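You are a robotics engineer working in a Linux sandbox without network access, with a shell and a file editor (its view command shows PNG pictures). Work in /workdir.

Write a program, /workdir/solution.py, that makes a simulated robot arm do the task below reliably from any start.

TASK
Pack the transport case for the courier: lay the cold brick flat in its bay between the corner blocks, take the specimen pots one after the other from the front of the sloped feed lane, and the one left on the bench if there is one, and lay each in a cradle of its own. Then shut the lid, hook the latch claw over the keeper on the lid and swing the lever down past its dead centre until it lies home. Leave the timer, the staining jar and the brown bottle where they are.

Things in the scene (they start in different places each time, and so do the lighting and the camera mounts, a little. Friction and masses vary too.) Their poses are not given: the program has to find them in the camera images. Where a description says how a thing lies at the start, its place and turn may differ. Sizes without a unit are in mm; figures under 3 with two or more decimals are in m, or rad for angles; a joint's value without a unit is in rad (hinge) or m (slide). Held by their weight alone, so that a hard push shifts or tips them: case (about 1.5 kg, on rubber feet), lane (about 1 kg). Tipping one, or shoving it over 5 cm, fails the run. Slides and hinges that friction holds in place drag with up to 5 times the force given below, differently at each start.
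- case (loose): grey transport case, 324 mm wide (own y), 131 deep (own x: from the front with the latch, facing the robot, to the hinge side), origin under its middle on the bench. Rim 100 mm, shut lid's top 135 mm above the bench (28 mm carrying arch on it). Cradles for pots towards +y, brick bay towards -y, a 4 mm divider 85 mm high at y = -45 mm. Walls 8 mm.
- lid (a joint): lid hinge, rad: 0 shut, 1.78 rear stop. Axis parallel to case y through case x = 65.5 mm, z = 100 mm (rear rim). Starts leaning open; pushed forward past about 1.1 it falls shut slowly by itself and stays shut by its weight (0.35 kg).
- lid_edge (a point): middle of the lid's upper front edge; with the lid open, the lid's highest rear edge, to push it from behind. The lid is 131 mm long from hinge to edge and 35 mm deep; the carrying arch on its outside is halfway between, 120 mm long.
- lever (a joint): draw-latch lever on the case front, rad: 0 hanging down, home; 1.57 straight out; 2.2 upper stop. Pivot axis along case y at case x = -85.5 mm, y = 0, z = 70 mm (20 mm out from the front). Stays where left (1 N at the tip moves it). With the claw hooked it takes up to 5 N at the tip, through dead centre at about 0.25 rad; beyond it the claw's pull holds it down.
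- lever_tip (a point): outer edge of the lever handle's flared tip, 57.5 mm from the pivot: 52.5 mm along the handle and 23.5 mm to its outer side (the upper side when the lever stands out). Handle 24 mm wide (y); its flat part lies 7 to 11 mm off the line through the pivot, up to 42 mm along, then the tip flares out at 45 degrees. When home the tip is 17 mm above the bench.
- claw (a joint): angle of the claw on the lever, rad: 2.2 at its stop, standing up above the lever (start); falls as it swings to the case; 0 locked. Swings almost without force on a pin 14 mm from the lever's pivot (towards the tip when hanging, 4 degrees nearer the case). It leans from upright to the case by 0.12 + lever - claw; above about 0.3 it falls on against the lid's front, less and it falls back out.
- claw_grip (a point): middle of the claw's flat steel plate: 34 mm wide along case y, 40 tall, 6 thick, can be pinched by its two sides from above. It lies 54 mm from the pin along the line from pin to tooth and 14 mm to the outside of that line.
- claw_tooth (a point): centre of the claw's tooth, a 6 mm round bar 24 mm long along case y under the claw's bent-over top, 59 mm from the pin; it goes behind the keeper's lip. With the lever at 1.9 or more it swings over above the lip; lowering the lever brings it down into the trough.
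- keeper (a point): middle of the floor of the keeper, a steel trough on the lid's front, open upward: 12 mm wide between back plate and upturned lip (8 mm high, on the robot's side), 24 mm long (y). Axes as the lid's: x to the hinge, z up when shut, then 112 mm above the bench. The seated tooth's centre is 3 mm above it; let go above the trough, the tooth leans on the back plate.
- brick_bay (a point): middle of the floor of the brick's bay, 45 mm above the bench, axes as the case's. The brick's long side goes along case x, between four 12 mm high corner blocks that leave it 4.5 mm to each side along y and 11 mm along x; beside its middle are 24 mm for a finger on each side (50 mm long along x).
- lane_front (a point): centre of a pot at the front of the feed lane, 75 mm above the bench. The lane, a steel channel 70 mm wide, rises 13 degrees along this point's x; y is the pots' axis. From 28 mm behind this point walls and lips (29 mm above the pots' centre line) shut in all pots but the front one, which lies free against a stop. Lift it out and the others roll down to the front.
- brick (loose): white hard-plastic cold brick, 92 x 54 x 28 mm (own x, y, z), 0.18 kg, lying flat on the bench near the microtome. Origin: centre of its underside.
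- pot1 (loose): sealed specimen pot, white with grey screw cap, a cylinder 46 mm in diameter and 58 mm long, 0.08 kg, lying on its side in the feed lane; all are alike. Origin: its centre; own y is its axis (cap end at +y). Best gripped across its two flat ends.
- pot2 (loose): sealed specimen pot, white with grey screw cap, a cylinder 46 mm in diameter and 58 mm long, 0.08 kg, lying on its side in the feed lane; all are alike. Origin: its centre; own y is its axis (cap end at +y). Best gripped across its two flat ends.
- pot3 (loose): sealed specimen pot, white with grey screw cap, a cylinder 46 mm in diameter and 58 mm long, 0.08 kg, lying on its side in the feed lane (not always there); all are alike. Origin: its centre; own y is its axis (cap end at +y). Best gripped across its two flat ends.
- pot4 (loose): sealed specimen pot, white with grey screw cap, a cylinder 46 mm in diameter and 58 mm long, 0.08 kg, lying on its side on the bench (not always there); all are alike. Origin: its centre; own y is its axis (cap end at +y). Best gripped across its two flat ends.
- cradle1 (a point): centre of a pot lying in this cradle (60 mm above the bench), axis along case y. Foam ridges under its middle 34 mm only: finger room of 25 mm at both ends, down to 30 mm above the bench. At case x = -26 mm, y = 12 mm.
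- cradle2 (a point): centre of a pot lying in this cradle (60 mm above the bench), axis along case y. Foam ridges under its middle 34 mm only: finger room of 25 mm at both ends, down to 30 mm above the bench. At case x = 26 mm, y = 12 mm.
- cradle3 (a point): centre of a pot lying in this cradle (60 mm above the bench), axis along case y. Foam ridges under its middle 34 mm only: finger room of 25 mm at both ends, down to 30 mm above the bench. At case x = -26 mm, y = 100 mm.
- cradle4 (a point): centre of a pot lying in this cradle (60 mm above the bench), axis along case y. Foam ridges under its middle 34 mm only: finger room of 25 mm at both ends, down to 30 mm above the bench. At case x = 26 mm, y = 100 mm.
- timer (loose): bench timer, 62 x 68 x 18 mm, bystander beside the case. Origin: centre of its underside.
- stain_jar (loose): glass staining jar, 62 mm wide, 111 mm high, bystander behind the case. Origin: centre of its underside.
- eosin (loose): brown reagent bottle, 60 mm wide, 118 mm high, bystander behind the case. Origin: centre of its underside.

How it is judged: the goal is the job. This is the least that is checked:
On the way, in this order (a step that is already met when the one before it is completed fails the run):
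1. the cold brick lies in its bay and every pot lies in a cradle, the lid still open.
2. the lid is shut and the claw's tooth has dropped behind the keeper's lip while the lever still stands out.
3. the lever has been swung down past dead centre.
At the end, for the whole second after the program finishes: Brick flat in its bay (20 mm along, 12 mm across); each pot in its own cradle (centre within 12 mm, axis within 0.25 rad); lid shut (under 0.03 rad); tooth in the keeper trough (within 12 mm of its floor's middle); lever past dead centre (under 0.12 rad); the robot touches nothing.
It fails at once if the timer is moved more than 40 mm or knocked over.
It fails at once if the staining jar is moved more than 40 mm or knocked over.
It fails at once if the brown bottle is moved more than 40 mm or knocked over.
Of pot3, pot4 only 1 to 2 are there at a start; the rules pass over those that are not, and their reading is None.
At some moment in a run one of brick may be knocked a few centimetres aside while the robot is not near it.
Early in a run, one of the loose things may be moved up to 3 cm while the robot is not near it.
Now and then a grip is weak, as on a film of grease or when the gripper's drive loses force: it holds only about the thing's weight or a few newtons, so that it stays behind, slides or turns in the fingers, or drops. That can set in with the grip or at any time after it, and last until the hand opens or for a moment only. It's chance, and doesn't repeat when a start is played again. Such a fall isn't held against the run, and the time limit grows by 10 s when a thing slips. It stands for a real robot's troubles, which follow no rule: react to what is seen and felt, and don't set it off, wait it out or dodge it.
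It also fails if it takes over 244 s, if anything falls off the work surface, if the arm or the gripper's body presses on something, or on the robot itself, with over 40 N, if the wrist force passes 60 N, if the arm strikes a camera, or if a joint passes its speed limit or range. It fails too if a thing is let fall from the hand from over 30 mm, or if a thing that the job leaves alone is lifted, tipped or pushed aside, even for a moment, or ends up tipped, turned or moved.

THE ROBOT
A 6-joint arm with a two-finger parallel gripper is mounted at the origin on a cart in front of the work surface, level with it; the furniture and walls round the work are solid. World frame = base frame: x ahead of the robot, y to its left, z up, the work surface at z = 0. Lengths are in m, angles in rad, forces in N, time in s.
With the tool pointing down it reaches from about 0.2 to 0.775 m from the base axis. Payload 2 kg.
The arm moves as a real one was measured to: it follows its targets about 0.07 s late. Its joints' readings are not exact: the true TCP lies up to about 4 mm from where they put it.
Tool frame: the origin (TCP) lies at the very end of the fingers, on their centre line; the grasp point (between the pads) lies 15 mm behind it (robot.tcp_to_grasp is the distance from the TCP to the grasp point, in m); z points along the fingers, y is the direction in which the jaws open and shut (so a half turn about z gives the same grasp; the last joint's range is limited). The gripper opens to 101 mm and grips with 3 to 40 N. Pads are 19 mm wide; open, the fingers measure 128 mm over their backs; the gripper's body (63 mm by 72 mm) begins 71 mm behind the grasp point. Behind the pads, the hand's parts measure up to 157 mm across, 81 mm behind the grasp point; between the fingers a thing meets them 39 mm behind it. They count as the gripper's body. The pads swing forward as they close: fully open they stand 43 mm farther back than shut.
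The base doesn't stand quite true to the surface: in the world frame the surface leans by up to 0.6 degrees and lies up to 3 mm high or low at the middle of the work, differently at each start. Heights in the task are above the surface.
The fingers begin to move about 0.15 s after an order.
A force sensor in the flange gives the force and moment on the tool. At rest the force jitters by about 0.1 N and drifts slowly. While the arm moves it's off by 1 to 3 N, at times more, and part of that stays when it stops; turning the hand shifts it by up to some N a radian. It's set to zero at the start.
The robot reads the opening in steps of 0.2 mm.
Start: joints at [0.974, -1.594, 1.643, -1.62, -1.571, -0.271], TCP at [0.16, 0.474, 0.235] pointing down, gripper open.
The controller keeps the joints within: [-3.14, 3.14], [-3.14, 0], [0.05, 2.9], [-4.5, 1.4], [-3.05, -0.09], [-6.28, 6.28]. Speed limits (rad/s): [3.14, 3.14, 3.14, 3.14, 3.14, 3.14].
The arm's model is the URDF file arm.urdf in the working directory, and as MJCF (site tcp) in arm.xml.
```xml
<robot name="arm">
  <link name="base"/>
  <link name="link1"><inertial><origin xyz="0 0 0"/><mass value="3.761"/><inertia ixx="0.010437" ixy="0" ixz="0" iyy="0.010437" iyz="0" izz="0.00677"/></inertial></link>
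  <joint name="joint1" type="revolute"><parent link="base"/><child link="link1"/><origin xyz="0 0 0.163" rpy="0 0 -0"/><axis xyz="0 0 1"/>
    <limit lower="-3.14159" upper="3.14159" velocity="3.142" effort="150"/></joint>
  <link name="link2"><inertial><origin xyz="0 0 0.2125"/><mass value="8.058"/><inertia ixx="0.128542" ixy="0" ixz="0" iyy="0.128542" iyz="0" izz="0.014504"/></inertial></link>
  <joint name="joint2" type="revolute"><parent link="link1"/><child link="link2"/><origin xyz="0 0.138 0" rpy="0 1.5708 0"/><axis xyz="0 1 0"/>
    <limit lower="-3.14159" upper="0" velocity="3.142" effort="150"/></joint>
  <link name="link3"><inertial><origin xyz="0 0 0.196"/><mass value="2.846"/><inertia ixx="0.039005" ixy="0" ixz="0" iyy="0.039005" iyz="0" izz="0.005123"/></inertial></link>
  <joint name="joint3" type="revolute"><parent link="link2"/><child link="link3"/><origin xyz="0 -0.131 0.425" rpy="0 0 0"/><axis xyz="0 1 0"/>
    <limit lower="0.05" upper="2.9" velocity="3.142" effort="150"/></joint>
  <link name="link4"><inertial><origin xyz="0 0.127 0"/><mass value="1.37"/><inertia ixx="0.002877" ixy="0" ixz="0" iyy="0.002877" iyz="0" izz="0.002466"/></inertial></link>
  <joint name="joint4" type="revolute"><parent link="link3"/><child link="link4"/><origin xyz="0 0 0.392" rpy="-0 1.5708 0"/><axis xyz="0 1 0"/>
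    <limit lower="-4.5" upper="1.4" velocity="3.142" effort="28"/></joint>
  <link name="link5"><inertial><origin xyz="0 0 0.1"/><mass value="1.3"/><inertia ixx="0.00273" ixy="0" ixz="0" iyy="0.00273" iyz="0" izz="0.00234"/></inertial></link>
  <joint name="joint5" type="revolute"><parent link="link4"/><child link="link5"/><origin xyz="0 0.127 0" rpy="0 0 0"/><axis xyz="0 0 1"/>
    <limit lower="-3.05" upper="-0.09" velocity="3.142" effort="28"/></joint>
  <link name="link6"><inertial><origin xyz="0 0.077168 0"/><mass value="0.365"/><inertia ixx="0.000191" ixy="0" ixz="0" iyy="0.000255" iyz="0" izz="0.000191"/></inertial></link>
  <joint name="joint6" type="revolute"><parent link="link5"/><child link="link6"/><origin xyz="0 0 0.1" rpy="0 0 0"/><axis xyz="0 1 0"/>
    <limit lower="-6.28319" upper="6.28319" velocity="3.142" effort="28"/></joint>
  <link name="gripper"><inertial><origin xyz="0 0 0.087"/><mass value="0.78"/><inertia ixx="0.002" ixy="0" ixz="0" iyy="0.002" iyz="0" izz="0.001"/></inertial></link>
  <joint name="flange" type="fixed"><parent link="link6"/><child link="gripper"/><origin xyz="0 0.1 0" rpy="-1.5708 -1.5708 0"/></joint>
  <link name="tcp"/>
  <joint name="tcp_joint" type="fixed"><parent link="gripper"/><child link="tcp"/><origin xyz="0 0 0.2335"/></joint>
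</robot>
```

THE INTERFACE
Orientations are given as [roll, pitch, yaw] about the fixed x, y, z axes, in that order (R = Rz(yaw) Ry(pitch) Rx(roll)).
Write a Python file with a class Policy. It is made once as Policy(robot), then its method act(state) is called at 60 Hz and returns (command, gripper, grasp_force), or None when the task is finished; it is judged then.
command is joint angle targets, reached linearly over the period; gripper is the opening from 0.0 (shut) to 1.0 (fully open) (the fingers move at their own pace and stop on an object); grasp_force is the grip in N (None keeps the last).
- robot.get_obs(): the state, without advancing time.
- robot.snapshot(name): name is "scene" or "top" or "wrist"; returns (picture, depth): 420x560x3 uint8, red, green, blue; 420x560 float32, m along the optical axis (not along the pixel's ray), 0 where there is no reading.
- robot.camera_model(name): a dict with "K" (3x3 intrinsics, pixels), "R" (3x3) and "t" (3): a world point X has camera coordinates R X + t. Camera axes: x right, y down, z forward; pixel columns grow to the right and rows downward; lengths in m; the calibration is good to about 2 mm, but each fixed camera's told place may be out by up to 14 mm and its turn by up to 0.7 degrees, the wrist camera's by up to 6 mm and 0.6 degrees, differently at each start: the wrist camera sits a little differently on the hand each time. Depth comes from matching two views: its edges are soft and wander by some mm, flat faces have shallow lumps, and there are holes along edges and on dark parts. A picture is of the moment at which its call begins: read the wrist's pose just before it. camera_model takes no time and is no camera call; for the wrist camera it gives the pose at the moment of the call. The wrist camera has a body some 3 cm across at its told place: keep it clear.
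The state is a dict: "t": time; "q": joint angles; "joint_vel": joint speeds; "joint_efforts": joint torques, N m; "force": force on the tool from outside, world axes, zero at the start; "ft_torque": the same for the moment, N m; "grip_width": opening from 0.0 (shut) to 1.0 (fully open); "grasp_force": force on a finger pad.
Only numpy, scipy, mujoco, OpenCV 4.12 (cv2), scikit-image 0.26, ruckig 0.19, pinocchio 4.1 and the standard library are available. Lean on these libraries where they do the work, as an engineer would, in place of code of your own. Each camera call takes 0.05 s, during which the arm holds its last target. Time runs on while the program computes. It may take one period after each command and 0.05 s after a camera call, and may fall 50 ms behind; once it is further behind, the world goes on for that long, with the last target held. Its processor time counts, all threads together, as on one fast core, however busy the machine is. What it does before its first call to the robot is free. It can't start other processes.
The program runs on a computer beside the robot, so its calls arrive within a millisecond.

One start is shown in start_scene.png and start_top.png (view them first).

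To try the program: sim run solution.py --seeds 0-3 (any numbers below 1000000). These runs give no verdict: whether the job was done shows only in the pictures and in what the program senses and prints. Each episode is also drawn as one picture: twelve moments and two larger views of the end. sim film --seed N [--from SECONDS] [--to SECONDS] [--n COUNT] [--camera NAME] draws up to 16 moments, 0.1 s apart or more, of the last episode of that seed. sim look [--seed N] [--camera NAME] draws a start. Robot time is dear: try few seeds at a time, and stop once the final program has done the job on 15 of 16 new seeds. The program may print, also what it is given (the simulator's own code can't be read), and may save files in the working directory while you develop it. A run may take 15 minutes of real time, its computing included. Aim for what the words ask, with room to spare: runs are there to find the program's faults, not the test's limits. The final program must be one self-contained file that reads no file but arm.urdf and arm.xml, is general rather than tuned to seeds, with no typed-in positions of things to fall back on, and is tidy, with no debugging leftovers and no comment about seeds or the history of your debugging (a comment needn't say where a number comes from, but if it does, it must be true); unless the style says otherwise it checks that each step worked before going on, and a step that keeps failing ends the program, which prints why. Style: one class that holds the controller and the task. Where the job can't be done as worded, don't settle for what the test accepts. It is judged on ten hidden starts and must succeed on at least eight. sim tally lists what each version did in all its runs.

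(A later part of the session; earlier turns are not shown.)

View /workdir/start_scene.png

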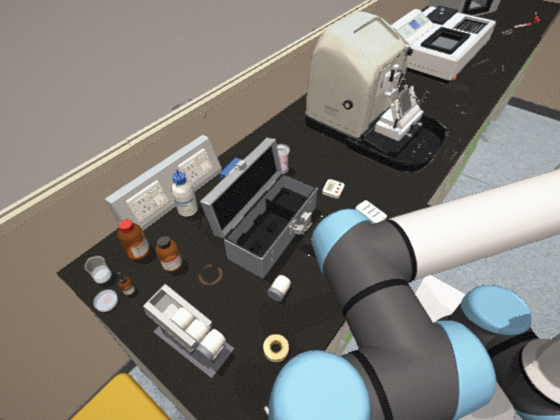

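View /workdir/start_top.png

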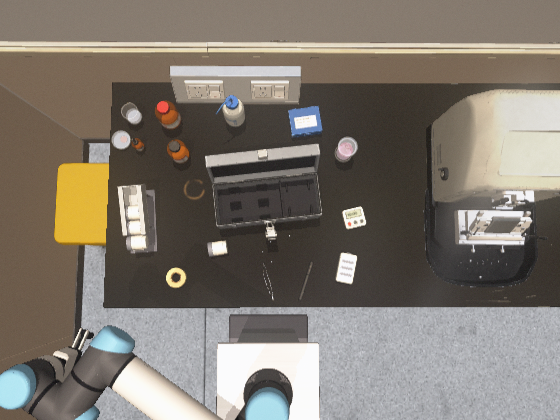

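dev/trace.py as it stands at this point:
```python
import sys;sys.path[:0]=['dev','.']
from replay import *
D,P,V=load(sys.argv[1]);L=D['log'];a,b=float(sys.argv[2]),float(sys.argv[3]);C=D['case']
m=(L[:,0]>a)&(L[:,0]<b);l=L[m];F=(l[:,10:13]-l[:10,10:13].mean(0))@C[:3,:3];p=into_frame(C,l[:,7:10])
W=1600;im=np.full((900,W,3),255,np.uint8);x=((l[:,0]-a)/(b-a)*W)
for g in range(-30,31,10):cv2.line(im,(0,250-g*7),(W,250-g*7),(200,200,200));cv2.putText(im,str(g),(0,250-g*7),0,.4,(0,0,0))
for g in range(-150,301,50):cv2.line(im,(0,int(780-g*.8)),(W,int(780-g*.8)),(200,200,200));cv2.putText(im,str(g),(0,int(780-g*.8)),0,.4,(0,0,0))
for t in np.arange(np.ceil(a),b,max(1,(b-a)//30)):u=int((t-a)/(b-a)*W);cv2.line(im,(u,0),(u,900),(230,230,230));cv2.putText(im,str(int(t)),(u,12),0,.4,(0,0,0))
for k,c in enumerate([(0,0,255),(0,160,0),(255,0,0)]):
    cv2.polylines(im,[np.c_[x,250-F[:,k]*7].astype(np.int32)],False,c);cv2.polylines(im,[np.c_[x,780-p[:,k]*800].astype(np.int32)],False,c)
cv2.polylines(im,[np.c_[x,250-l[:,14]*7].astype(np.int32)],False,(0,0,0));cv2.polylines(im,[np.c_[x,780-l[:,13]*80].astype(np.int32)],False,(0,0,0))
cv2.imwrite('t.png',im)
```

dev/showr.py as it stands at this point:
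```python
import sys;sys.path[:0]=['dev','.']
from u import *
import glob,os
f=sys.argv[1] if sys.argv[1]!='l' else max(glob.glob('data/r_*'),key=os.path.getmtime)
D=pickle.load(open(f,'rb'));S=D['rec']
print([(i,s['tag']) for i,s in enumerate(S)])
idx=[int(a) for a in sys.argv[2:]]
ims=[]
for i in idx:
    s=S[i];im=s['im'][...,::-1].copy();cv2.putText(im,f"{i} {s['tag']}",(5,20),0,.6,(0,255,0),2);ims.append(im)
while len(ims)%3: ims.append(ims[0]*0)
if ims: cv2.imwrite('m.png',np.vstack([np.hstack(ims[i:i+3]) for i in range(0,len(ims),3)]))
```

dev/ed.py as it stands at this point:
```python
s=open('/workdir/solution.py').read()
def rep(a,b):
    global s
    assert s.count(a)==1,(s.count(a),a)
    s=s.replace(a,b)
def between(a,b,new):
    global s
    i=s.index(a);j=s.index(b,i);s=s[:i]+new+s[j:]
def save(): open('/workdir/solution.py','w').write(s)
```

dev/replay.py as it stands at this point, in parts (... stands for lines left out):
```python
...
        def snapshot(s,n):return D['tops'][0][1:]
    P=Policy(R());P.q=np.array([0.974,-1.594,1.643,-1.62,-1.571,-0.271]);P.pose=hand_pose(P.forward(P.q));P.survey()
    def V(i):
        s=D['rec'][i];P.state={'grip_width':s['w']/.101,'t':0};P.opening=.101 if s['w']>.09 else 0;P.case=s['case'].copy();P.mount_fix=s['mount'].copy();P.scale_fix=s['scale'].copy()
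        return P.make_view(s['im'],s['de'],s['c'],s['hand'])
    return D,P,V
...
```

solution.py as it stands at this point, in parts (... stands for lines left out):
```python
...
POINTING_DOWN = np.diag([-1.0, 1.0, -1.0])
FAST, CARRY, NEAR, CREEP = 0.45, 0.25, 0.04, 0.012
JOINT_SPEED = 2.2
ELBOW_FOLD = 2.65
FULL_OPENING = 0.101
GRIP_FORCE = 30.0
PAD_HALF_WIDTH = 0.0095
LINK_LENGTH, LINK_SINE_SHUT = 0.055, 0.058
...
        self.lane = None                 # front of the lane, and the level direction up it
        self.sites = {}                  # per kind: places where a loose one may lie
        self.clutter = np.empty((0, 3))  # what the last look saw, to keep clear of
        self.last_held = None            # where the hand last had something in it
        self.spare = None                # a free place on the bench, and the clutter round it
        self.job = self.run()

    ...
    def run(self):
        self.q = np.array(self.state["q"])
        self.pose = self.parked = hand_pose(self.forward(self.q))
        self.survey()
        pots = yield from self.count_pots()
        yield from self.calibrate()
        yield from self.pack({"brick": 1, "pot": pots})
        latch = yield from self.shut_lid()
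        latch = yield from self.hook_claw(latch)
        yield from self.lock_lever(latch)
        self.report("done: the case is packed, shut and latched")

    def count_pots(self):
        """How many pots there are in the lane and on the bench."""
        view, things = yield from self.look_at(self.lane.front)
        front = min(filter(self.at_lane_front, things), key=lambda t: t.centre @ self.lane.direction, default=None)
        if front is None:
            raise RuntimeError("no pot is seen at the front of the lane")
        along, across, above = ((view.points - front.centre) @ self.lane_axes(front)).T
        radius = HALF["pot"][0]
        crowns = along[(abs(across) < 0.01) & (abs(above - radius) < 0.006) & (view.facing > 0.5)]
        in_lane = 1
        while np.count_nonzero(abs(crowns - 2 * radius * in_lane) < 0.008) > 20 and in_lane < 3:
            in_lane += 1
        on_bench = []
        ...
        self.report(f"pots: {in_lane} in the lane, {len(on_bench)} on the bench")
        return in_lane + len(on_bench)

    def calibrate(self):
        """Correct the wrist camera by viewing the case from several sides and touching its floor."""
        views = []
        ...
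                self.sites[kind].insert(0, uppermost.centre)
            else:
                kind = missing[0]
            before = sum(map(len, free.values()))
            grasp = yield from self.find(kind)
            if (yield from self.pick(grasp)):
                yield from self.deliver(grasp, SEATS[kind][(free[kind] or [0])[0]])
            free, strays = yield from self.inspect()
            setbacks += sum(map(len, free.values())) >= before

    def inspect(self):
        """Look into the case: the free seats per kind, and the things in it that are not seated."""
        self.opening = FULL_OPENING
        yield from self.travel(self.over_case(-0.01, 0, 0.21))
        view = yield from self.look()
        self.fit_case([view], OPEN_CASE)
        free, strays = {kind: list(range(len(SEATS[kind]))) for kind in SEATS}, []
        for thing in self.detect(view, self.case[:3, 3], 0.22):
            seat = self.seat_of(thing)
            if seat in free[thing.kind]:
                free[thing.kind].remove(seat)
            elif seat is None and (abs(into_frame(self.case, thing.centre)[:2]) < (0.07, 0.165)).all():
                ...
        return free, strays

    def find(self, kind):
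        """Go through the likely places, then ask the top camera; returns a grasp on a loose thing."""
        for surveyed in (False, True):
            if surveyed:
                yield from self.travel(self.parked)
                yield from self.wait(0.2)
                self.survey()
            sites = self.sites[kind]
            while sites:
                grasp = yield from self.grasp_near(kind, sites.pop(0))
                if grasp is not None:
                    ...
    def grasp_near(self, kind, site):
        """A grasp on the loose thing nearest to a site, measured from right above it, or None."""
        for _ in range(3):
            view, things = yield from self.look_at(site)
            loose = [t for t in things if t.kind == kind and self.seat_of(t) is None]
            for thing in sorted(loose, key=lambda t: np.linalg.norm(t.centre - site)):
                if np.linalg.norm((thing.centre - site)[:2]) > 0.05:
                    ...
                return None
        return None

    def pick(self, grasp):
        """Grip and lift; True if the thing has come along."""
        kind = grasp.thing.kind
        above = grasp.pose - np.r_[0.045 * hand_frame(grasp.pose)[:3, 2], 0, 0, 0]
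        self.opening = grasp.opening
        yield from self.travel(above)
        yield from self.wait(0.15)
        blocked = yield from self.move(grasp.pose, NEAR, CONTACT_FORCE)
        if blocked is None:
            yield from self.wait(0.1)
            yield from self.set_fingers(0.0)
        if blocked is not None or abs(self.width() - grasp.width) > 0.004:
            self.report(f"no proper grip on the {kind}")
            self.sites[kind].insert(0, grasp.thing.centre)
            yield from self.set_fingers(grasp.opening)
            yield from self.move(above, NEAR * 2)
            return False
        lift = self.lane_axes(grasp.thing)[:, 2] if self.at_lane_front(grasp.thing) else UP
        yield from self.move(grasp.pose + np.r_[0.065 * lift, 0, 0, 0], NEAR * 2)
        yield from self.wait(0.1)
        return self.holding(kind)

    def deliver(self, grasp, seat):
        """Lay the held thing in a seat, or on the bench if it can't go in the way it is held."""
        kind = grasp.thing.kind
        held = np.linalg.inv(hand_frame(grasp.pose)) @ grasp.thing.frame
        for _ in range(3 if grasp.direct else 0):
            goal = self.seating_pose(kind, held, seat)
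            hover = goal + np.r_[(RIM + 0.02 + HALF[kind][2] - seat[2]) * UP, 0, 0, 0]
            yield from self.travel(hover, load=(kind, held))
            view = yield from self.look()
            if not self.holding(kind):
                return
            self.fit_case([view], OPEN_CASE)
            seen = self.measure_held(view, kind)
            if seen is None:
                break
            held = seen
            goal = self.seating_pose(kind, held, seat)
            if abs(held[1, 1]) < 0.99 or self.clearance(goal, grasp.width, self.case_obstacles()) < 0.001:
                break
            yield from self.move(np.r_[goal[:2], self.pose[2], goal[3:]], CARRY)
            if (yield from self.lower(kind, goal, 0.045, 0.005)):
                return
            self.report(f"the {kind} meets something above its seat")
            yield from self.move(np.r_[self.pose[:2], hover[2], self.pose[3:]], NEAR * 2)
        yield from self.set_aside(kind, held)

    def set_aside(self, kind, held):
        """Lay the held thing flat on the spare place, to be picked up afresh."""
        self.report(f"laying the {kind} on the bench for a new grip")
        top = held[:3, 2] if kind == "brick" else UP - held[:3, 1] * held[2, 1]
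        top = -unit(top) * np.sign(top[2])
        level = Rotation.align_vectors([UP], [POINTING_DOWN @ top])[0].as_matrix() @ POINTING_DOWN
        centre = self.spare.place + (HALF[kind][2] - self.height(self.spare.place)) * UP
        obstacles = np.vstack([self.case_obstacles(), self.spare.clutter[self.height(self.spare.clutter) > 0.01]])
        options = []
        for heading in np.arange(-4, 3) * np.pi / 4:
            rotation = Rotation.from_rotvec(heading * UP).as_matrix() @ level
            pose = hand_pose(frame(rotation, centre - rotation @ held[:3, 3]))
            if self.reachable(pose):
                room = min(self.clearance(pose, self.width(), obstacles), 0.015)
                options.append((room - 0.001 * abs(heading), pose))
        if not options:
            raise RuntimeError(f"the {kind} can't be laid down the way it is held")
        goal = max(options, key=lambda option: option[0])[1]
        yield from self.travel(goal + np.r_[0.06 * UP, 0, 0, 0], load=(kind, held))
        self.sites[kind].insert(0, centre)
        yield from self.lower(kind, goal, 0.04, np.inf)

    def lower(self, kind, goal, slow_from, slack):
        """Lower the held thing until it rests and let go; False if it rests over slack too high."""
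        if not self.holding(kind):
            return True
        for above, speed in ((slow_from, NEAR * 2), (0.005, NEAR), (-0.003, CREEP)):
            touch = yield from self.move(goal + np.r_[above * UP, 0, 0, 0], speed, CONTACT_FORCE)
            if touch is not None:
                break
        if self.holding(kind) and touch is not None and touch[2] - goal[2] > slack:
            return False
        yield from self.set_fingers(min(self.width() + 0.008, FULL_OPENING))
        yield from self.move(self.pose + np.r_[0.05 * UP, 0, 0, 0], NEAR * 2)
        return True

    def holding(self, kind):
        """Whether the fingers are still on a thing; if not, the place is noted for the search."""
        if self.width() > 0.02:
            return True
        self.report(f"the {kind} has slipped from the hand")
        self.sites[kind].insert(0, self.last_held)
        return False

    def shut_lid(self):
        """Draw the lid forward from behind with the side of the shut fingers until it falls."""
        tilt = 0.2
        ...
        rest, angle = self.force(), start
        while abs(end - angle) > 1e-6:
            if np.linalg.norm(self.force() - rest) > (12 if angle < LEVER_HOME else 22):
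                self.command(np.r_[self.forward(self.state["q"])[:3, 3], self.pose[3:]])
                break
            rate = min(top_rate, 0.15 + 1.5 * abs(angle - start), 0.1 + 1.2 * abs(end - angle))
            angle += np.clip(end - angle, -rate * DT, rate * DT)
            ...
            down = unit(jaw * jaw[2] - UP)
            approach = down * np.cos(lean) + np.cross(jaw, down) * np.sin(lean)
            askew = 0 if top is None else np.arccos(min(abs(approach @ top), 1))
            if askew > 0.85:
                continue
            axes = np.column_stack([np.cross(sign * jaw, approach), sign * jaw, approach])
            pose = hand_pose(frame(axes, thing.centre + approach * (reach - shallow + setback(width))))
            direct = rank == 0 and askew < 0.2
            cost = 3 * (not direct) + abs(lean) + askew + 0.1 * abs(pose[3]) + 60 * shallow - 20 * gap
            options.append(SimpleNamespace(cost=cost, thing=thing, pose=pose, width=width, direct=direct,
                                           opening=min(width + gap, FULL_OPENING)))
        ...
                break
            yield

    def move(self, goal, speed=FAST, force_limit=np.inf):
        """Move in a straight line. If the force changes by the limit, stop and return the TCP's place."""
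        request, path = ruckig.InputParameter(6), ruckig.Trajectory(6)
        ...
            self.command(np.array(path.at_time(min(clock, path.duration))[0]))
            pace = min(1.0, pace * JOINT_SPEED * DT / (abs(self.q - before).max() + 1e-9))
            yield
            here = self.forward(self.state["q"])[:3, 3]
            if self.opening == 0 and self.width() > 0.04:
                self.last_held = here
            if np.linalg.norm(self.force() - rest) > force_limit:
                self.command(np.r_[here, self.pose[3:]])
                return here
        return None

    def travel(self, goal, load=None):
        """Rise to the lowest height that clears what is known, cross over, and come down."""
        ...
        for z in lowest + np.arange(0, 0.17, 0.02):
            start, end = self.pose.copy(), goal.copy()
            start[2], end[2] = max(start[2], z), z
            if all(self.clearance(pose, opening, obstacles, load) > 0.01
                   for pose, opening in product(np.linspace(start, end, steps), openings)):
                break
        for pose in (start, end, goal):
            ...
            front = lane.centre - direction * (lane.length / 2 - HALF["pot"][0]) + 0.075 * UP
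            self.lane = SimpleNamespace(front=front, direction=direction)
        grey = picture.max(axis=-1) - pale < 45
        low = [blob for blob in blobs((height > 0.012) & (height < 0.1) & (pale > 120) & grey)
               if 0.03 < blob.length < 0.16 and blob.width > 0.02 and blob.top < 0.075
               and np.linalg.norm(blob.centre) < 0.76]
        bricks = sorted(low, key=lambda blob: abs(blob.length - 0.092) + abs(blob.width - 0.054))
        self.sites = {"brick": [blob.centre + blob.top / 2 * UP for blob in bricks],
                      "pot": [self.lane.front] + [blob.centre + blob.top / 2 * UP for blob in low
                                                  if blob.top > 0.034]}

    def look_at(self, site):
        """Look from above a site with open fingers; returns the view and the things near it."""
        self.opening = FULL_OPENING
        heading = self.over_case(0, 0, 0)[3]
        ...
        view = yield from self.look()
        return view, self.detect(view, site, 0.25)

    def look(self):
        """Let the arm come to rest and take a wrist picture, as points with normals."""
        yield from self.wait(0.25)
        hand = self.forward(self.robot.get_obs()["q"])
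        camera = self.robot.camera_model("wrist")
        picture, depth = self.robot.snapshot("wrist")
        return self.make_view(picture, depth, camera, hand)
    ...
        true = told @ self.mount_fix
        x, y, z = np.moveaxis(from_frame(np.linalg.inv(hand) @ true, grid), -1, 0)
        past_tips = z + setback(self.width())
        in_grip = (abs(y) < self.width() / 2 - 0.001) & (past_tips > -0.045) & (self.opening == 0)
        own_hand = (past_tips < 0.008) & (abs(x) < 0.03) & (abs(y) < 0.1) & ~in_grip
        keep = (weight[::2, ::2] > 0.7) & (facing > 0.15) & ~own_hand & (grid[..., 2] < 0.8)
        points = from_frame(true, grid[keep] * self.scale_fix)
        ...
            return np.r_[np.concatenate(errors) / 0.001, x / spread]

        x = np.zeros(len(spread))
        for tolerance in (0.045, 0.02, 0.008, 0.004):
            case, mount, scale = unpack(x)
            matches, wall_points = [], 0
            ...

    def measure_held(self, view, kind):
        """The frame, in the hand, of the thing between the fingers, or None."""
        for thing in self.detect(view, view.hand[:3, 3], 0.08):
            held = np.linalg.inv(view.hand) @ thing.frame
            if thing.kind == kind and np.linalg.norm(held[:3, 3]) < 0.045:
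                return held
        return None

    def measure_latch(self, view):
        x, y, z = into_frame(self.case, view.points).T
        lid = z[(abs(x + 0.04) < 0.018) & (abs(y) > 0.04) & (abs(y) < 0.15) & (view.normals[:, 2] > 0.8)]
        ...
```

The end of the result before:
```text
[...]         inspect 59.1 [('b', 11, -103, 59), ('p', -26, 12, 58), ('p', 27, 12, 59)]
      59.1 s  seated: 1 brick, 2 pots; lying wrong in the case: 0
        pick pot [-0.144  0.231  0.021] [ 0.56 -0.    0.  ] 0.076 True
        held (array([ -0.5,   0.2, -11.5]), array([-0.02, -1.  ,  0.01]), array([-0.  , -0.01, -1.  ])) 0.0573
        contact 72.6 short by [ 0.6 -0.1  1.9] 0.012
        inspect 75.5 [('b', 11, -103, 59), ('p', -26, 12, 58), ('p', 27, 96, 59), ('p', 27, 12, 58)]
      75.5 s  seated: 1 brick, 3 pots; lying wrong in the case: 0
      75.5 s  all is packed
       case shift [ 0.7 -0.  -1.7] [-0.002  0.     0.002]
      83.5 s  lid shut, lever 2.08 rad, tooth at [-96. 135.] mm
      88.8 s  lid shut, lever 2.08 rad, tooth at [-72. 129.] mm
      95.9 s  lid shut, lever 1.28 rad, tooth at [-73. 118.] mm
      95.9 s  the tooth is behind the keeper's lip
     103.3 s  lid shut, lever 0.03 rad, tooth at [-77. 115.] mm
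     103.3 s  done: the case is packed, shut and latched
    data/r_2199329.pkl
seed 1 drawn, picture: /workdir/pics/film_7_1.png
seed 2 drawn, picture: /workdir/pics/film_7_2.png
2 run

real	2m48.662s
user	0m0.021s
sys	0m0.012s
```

View /workdir/pics/film_7_1.png

```bash
cd /workdir; python3 dev/trace.py data/r_2199663.pkl 88 118; python3 dev/showr.py data/r_2199663.pkl 9 12 22 24 25 26
```

View /workdir/t.png

View /workdir/m.png

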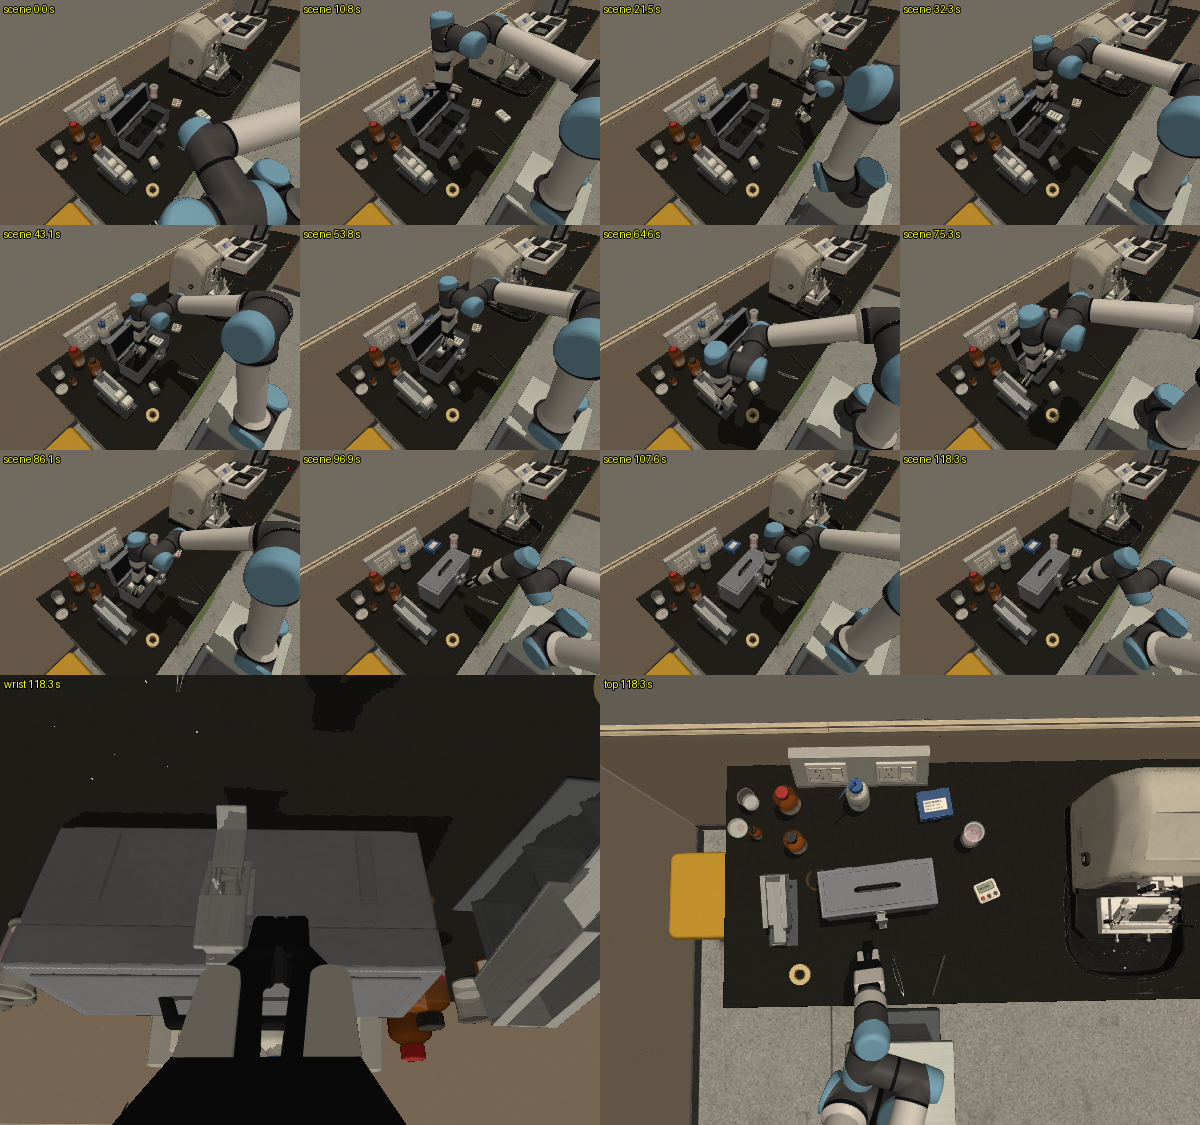

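```text
[(0, 'look_at 2.0'), (1, 'look_at 3.2'), (2, 'look_at 5.1'), (3, 'calibrate 8.6'), (4, 'calibrate 10.2'), (5, 'calibrate 11.9'), (6, 'calibrate 13.0'), (7, 'look_at 18.8'), (8, 'deliver 26.5'), (9, 'inspect 31.9'), (10, 'look_at 33.3'), (11, 'deliver 40.3'), (12, 'inspect 45.8'), (13, 'look_at 47.4'), (14, 'deliver 54.3'), (15, 'inspect 59.5'), (16, 'look_at 61.1'), (17, 'deliver 67.7'), (18, 'inspect 73.3'), (19, 'look_at 74.8'), (20, 'look_at 75.9'), (21, 'deliver 83.5'), (22, 'inspect 89.0'), (23, 'read_latch 97.1'), (24, 'read_latch 102.6'), (25, 'read_latch 109.6'), (26, 'read_latch 117.0')]
```

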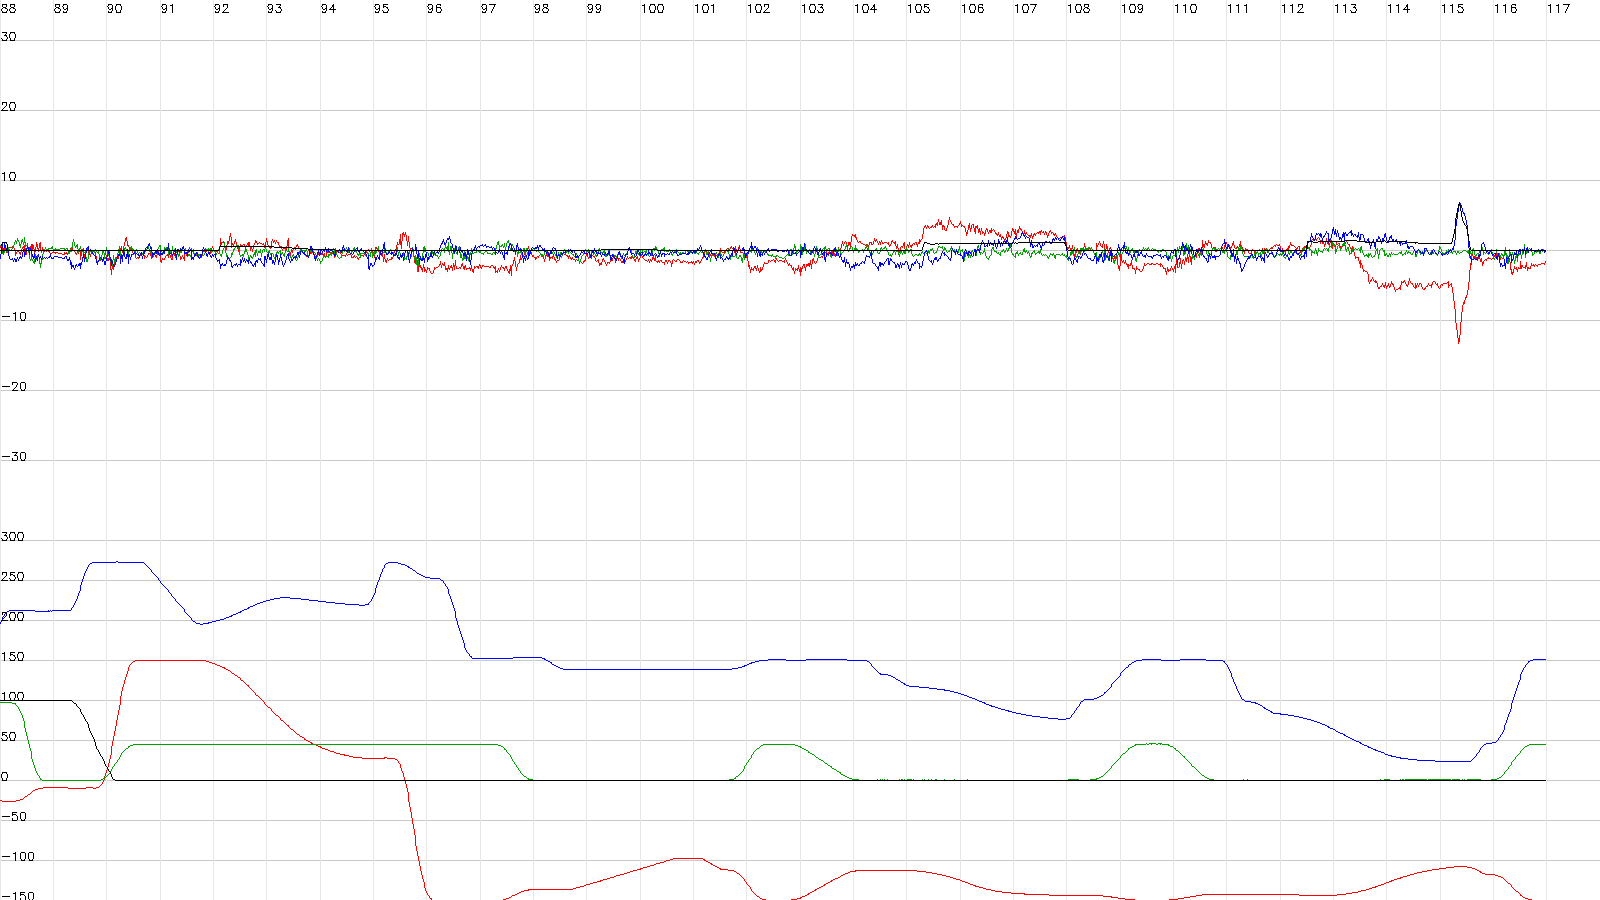

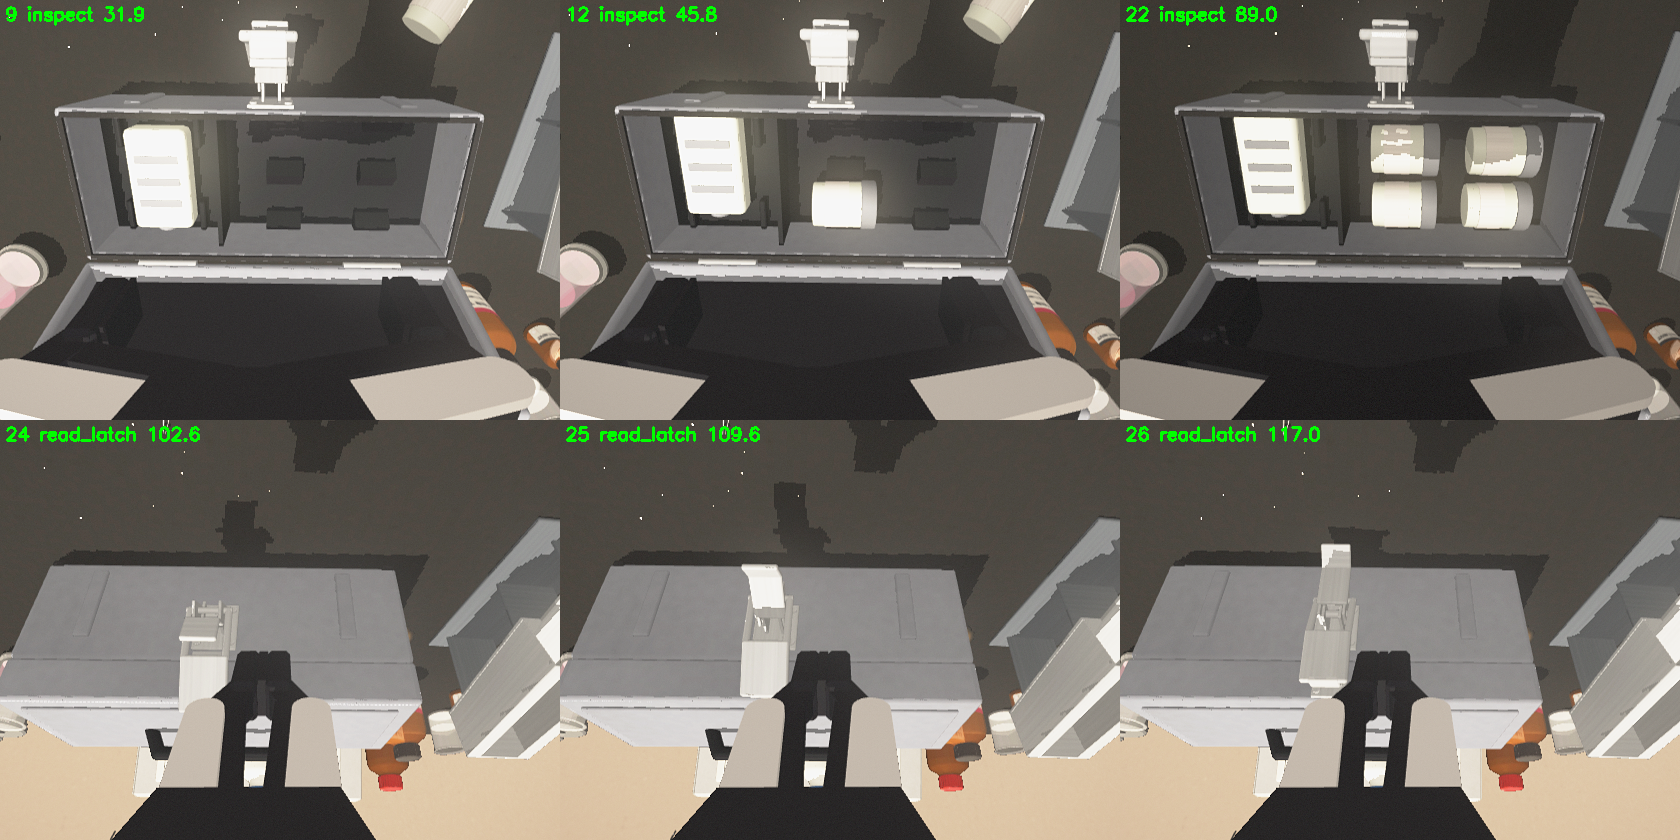

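```bash
cd /workdir; cat > dev/ed8.py <<'E'
from ed import *
rep('GRIP_FORCE = 30.0','GRIP_FORCE = 22.0')
rep('''        self.last_held = None            # where the hand last had something in it
''','''        self.grip = None                 # width of the thing in the hand
        self.lost_at = None              # where a thing last left the hand by accident
''')
between('''        self.survey()
        pots =''','''        latch = yield from self.shut_lid()''','''        self.survey()
        in_lane = yield from self.count_lane()
        views = []
        for site in self.sites["pot"]:
            views.append((yield from self.look_at(site)))
        views += yield from self.calibrate()
        on_bench = [thing.centre for view in views for thing in self.detect(view, view.hand[:3, 3], 0.35)
                    if thing.kind == "pot" and self.height(thing.centre) < 0.04][-1:]
        self.report(f"pots: {in_lane} in the lane, {len(on_bench)} on the bench")
        self.sites["pot"] = [self.lane.front] + on_bench
        yield from self.pack({"brick": 1, "pot": in_lane + len(on_bench)})
''')
between('''    def count_pots''','''        front = min(''','''    def count_lane(self):
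        """Find the lane's front pot, and count the row by the crowns that show between the lips."""
        view = yield from self.look_at(self.lane.front)
        things = self.detect(view, self.lane.front, 0.1)
''')
between('''        in_lane = 1
''','''    def calibrate''','''        count = 1
        while np.count_nonzero(abs(crowns - 2 * radius * count) < 0.008) > 20:
            count += 1
        self.lane.front = front.centre
        return count

''')
rep('''1)} mm")

    def pack''','''1)} mm")
        return views

    def pack''')
between('''            before = sum(map''','''    def inspect''','''            before = sum(map(len, free.values()))
            grasp = yield from self.find(kind)
            try:
                held = yield from self.pick(grasp)
                if held is not None:
                    yield from self.deliver(grasp, held, SEATS[kind][(free[kind] or [0])[0]])
                elif not strays:
                    setbacks += 1
                    continue
            except InterruptedError:
                self.report(f"the {kind} has slipped from the hand")
                self.sites[kind].insert(0, np.r_[self.lost_at[:2], 0.04])
                yield from self.move(self.pose + np.r_[0.04 * UP, 0, 0, 0], CARRY)
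            free, strays = yield from self.inspect()
            setbacks += sum(map(len, free.values())) >= before

''')
between('''        for surveyed in (False, True):''','''            sites = self.sites[kind]
            while''','''        for search in ("known places", "top camera", "round the last drop"):
            if search == "top camera":
                yield from self.travel(self.parked)
                yield from self.wait(0.2)
                self.survey()
            elif search == "round the last drop" and self.lost_at is not None:
                self.sites[kind] = [np.r_[self.lost_at[:2] + step, 0.04]
                                    for step in ((0, 0.1), (0.13, 0), (0, -0.1), (-0.1, 0))]
''')
rep('''then ask the top camera; returns a grasp on a loose thing''','''then search further; returns a grasp on a loose thing''')
rep('''            view, things = yield from self.look_at(site)
            loose = [t for t in things if''','''            view = yield from self.look_at(site)
            loose = [t for t in self.detect(view, site, 0.25) if''')
between('''    def pick(self''','''    def shut_lid''','''    def pick(self, grasp):
        """Grip, see that the thing comes along, and lift. Returns its frame in the hand, or None."""
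        thing, hand = grasp.thing, hand_frame(grasp.pose)
        lift = np.r_[self.lane_axes(thing)[:, 2] if self.at_lane_front(thing) else UP, 0, 0, 0]
        above = grasp.pose - np.r_[0.045 * hand[:3, 2], 0, 0, 0]
        self.opening = grasp.opening
        yield from self.travel(above)
        yield from self.wait(0.1)
        if (yield from self.move(grasp.pose, NEAR, CONTACT_FORCE)) is None:
            yield from self.set_fingers(0.0)
            if abs(self.width() - grasp.width) < 0.004 and self.state["grasp_force"] > GRIP_FORCE / 2:
                self.grip = self.width()
                yield from self.move(grasp.pose + 0.012 * lift, NEAR)
                planned = np.linalg.inv(hand) @ thing.frame
                seen = self.measure_held((yield from self.look()), thing.kind)
                held = planned if seen is None else seen
                if held[2, 3] - planned[2, 3] < 0.005:
                    yield from self.move(grasp.pose + 0.065 * lift, 3 * NEAR)
                    return held
                yield from self.move(grasp.pose, NEAR / 2, CONTACT_FORCE)
        self.report(f"no proper grip on the {thing.kind}")
        self.sites[thing.kind].insert(0, thing.centre)
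        yield from self.release(grasp.opening)
        yield from self.move(above, 3 * NEAR)
        return None

    def deliver(self, grasp, held, seat):
        """Lay the held thing in a seat, or on the bench if it can't go in the way it is held."""
        kind = grasp.thing.kind
        for _ in range(3 if grasp.direct else 0):
            goal = self.seating_pose(kind, held, seat)
            hover = goal + np.r_[(RIM + 0.03 + HALF[kind][2] - seat[2]) * UP, 0, 0, 0]
            yield from self.travel(hover, load=(kind, held))
            view = yield from self.look()
            self.fit_case([view], OPEN_CASE)
            seen = self.measure_held(view, kind)
            if seen is None:
                break
            held = seen
            goal = self.seating_pose(kind, held, seat)
            if (abs(held[1, 1]) < 0.99 or abs(goal[4]) > 0.4
                    or self.clearance(goal, self.grip, self.case_obstacles()) < 0.001):
                break
            yield from self.move(np.r_[goal[:2], self.pose[2], goal[3:]], CARRY)
            if (yield from self.lower(goal, 0.005)):
                return
            self.report(f"the {kind} meets something above its seat")
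            yield from self.move(np.r_[self.pose[:2], hover[2], self.pose[3:]], 3 * NEAR)
        yield from self.set_aside(kind, held)

    def set_aside(self, kind, held):
        """Put the held thing on the spare place, flat if the hand can tilt that far, for a new grip."""
        self.report(f"laying the {kind} on the bench for a new grip")
        # The thing's directions that may point up, in the hand's frame, with its half height that way.
        if kind == "brick":
            rests = [(held[:3, axis], HALF[kind][axis]) for axis in (2, 1, 0)]
        else:
            rests = [(unit(UP - held[:3, 1] * held[2, 1]), HALF[kind][0]), (held[:3, 1], HALF[kind][1])]
        top, half_height = next((rest for rest in rests if abs(rest[0][2]) > np.cos(MAX_TILT + 0.08)), rests[0])
        level = Rotation.align_vectors([UP], [POINTING_DOWN @ top * -np.sign(top[2])])[0]
        centre = self.spare.place + (half_height - self.height(self.spare.place)) * UP
        obstacles = np.vstack([self.case_obstacles(), self.spare.clutter[self.height(self.spare.clutter) > 0.01]])
        options = []
        for heading in np.arange(-4, 3) * np.pi / 4:
            rotation = (Rotation.from_rotvec(heading * UP) * level).as_matrix() @ POINTING_DOWN
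            pose = hand_pose(frame(rotation, centre - rotation @ held[:3, 3]))
            if self.reachable(pose):
                room = min(self.clearance(pose, self.grip, obstacles), 0.015)
                options.append((room - 0.001 * abs(heading), pose))
        if not options:
            raise RuntimeError(f"the {kind} can't be laid down the way it is held")
        goal = max(options, key=lambda option: option[0])[1]
        yield from self.travel(goal + np.r_[0.06 * UP, 0, 0, 0], load=(kind, held))
        yield from self.lower(goal, np.inf)
        self.sites[kind].insert(0, centre)

    def lower(self, goal, slack):
        """Lower the held thing until it rests and let go; False if it rests over slack too high."""
        for above, speed in ((0.055, 2 * NEAR), (0.004, NEAR), (-0.003, CREEP)):
            touch = yield from self.move(goal + np.r_[above * UP, 0, 0, 0], speed, CONTACT_FORCE)
            if touch is not None:
                if touch[2] - goal[2] > slack:
                    return False
                break
        yield from self.release(min(self.grip + 0.008, FULL_OPENING))
        yield from self.move(self.pose + np.r_[0.05 * UP, 0, 0, 0], 3 * NEAR)
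        return True

''')
rep('''            if askew > 0.85:
                continue
''','')
rep('''            cost = 3 * (not direct) + abs(lean) + askew + 0.1''','''            regrips = (not direct) + (askew > MAX_TILT)
            cost = 3 * regrips + abs(lean) + askew + 0.1''')
rep('''ELBOW_FOLD = 2.65
''','''ELBOW_FOLD, MAX_TILT = 2.65, 0.85
''')
rep('''    def move(self, goal''','''    def release(self, opening):
        self.grip = None
        yield from self.set_fingers(opening)

    def watch_grip(self):
        """If the fingers give way, let them settle; raises InterruptedError if they are then empty."""
        if self.grip is not None and self.width() < self.grip - 0.004:
            self.lost_at = self.forward(self.state["q"])[:3, 3]
            yield from self.set_fingers(0.0)
            self.grip = self.width() if self.width() > 0.02 else None
            if self.grip is None:
                raise InterruptedError

    def move(self, goal''')
rep('''            here = self.forward(self.state["q"])[:3, 3]
            if self.opening == 0 and self.width() > 0.04:
                self.last_held = here
            if np.linalg.norm(self.force() - rest) > force_limit:
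                self.command(np.r_[here, self.pose[3:]])
                return here
        return None
''','''            yield from self.watch_grip()
            if np.linalg.norm(self.force() - rest) > force_limit:
                return self.halt()
        return None

    def halt(self):
        """Take back the lead that the target has on the arm; returns the TCP's place."""
        here = self.forward(self.state["q"])[:3, 3]
        self.command(np.r_[here, self.pose[3:]])
        return here
''')
rep('''                self.command(np.r_[self.forward(self.state["q"])[:3, 3], self.pose[3:]])
''','''                self.halt()
''')
rep('''load) > 0.01
''','''load) > (0.02 if load else 0.01)
''')
rep('''"pot": [self.lane.front] + [blob.centre + blob.top / 2 * UP for blob in low
                                                  if blob.top > 0.034]}''','''"pot": [blob.centre + blob.top / 2 * UP for blob in low if blob.top > 0.034]}''')
rep('''                self.survey()
            elif''','''                self.survey()
                self.sites["pot"].append(self.lane.front)
            elif''')
rep('(pale > 120) & grey','(pale > 100) & grey')
between('''        """Look from above a site''','''    def look(self)''','''        """Look, with open fingers, from above a site or from as near to it as the arm gets."""
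        self.opening = FULL_OPENING
        radius = np.clip(np.linalg.norm(site[:2]) + 0.01, 0.3, 0.72)
        goal = np.r_[radius * unit(site[:2]), max(site[2] + 0.11, 0.17), self.over_case(0, 0, 0)[3:]]
        while self.clearance(goal, FULL_OPENING, self.case_obstacles()) < 0.02:
            goal[2] += 0.02
        yield from self.travel(goal)
        return (yield from self.look())

''')
rep('''        yield from self.wait(0.25)
        hand''','''        yield from self.wait(0.25)
        yield from self.watch_grip()
        hand''')
between('''        for thing in self.detect(view, view.hand[:3, 3], 0.08):''','''    def measure_latch''','''        frames = [np.linalg.inv(view.hand) @ thing.frame for thing in self.detect(view, view.hand[:3, 3], 0.08)
                  if thing.kind == kind]
        return next((held for held in frames if (abs(held[:3, 3]) < (0.03, 0.01, 0.04)).all()), None)

''')
rep('''(self.opening == 0)
''','''(self.grip is not None)
''')
rep('(0.045, 0.02, 0.008, 0.004)','(0.05, 0.025, 0.01, 0.004)')
save()
E
python3 dev/ed8.py; sed -i "s/P.opening=.101 if s\['w'\]>.09 else 0;/P.grip=s['w'] if .02<s['w']<.095 else None;/" dev/replay.py
python3 - <<'E'
import sys;sys.path[:0]=['dev','.']
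from replay import *
rng=np.random.default_rng(1)
for f,cal,hov in (('data/r_2199663.pkl',range(3,7),(8,11,17,21)),('data/r_2199329.pkl',range(2,6),(7,10))):
    D,P,V=load(f);print(P.sites,P.lane.front)
    vs=[V(i) for i in cal];c0=P.case.copy();P.fit_case(vs,OPEN_CASE,True);ref=P.case.copy()
    for a in np.arange(6):
        P.case=ref@nudge([0,0,.1*(-1)**a,.048*np.cos(a),.048*np.sin(a),.009*(-1)**a]);P.mount_fix=np.eye(4);P.scale_fix=np.ones(3)
        P.fit_case(vs,OPEN_CASE,True);print('cal',np.round(into_frame(ref,P.case[:3,3])*1e3,1),end=' ')
    print()
    for i in hov:
        v=V(i);ref=P.case.copy();print(D['rec'][i]['tag'],end=' ')
        for a in np.arange(6):
            P.case=ref@nudge([0,0,.08*(-1)**a,.03*np.cos(a),.03*np.sin(a),0])
            try:P.fit_case([v],OPEN_CASE);print(np.round(into_frame(ref,P.case[:3,3])*1e3,1),end=' ')
            except RuntimeError:print('fail',end=' ')
        print()
E
```

```text
{'brick': [array([ 0.3847, -0.2523,  0.0182]), array([ 0.5833, -0.2523,  0.0087]), array([0.422 , 0.2003, 0.023 ])], 'pot': [array([0.422 , 0.2003, 0.023 ]), array([ 0.3847, -0.2523,  0.0182])]} [0.4631 0.3573 0.075 ]
cal [0.  0.  0.8] cal [-0.  -0.  -0.3] cal [0.  0.  0.7] cal [-0.  -0.  -0.3] cal [-0.   0.   0.8] cal [ 0.  -0.  -0.4] 
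deliver 26.5 [-0.  -0.3 -0.1] [-0.  -0.3 -0.1] [-0.  -0.3 -0.1] [-0.  -0.3 -0.1] [-0.1 -0.3 -0.1] [-0.  -0.3 -0.1] 
deliver 40.3 [ 0.8 -0.7  0.1] [ 0.8 -0.7  0.1] [ 0.7 -0.8  0. ] [ 0.8 -0.7  0.1] [ 0.7 -0.8  0. ] [ 0.7 -0.8  0. ] 
deliver 67.7 [ 0.7 -0.2 -0.2] [ 0.7 -0.2 -0.3] [ 0.7 -0.2 -0.3] [ 0.7 -0.2 -0.3] [ 0.7 -0.2 -0.3] [ 0.7 -0.2 -0.4] 
deliver 83.5 [ 0.8  0.2 -0.2] [ 0.8  0.2 -0.2] [ 0.8  0.2 -0.2] [ 0.7  0.2 -0.2] [ 0.8  0.2 -0.2] [ 0.7  0.2 -0.2] 
{'brick': [array([ 0.4102, -0.3027,  0.0151]), array([ 0.5479, -0.3001,  0.0095]), array([0.4493, 0.1803, 0.0222])], 'pot': [array([0.4493, 0.1803, 0.0222])]} [0.4704 0.3927 0.075 ]
cal [0.  0.  0.8] cal [ 0.   0.  -0.5] cal [-0.   0.   0.7] cal [ 0.  -0.  -0.6] cal [-0.   0.   0.7] cal [-0.  -0.  -0.5] 
deliver 24.1 [-0.1  0.2 -0.2] [-0.   0.1 -0.1] [-0.   0.2 -0.1] [-0.   0.1 -0.2] [-0.   0.1 -0.2] [-0.   0.1 -0.2] 
deliver 39.1 [ 0.4 -0.3  0.2] [ 0.4 -0.3  0.2] [ 0.4 -0.3  0.2] [ 0.4 -0.3  0.2] [ 0.4 -0.3  0.2] [ 0.4 -0.3  0.2]
```

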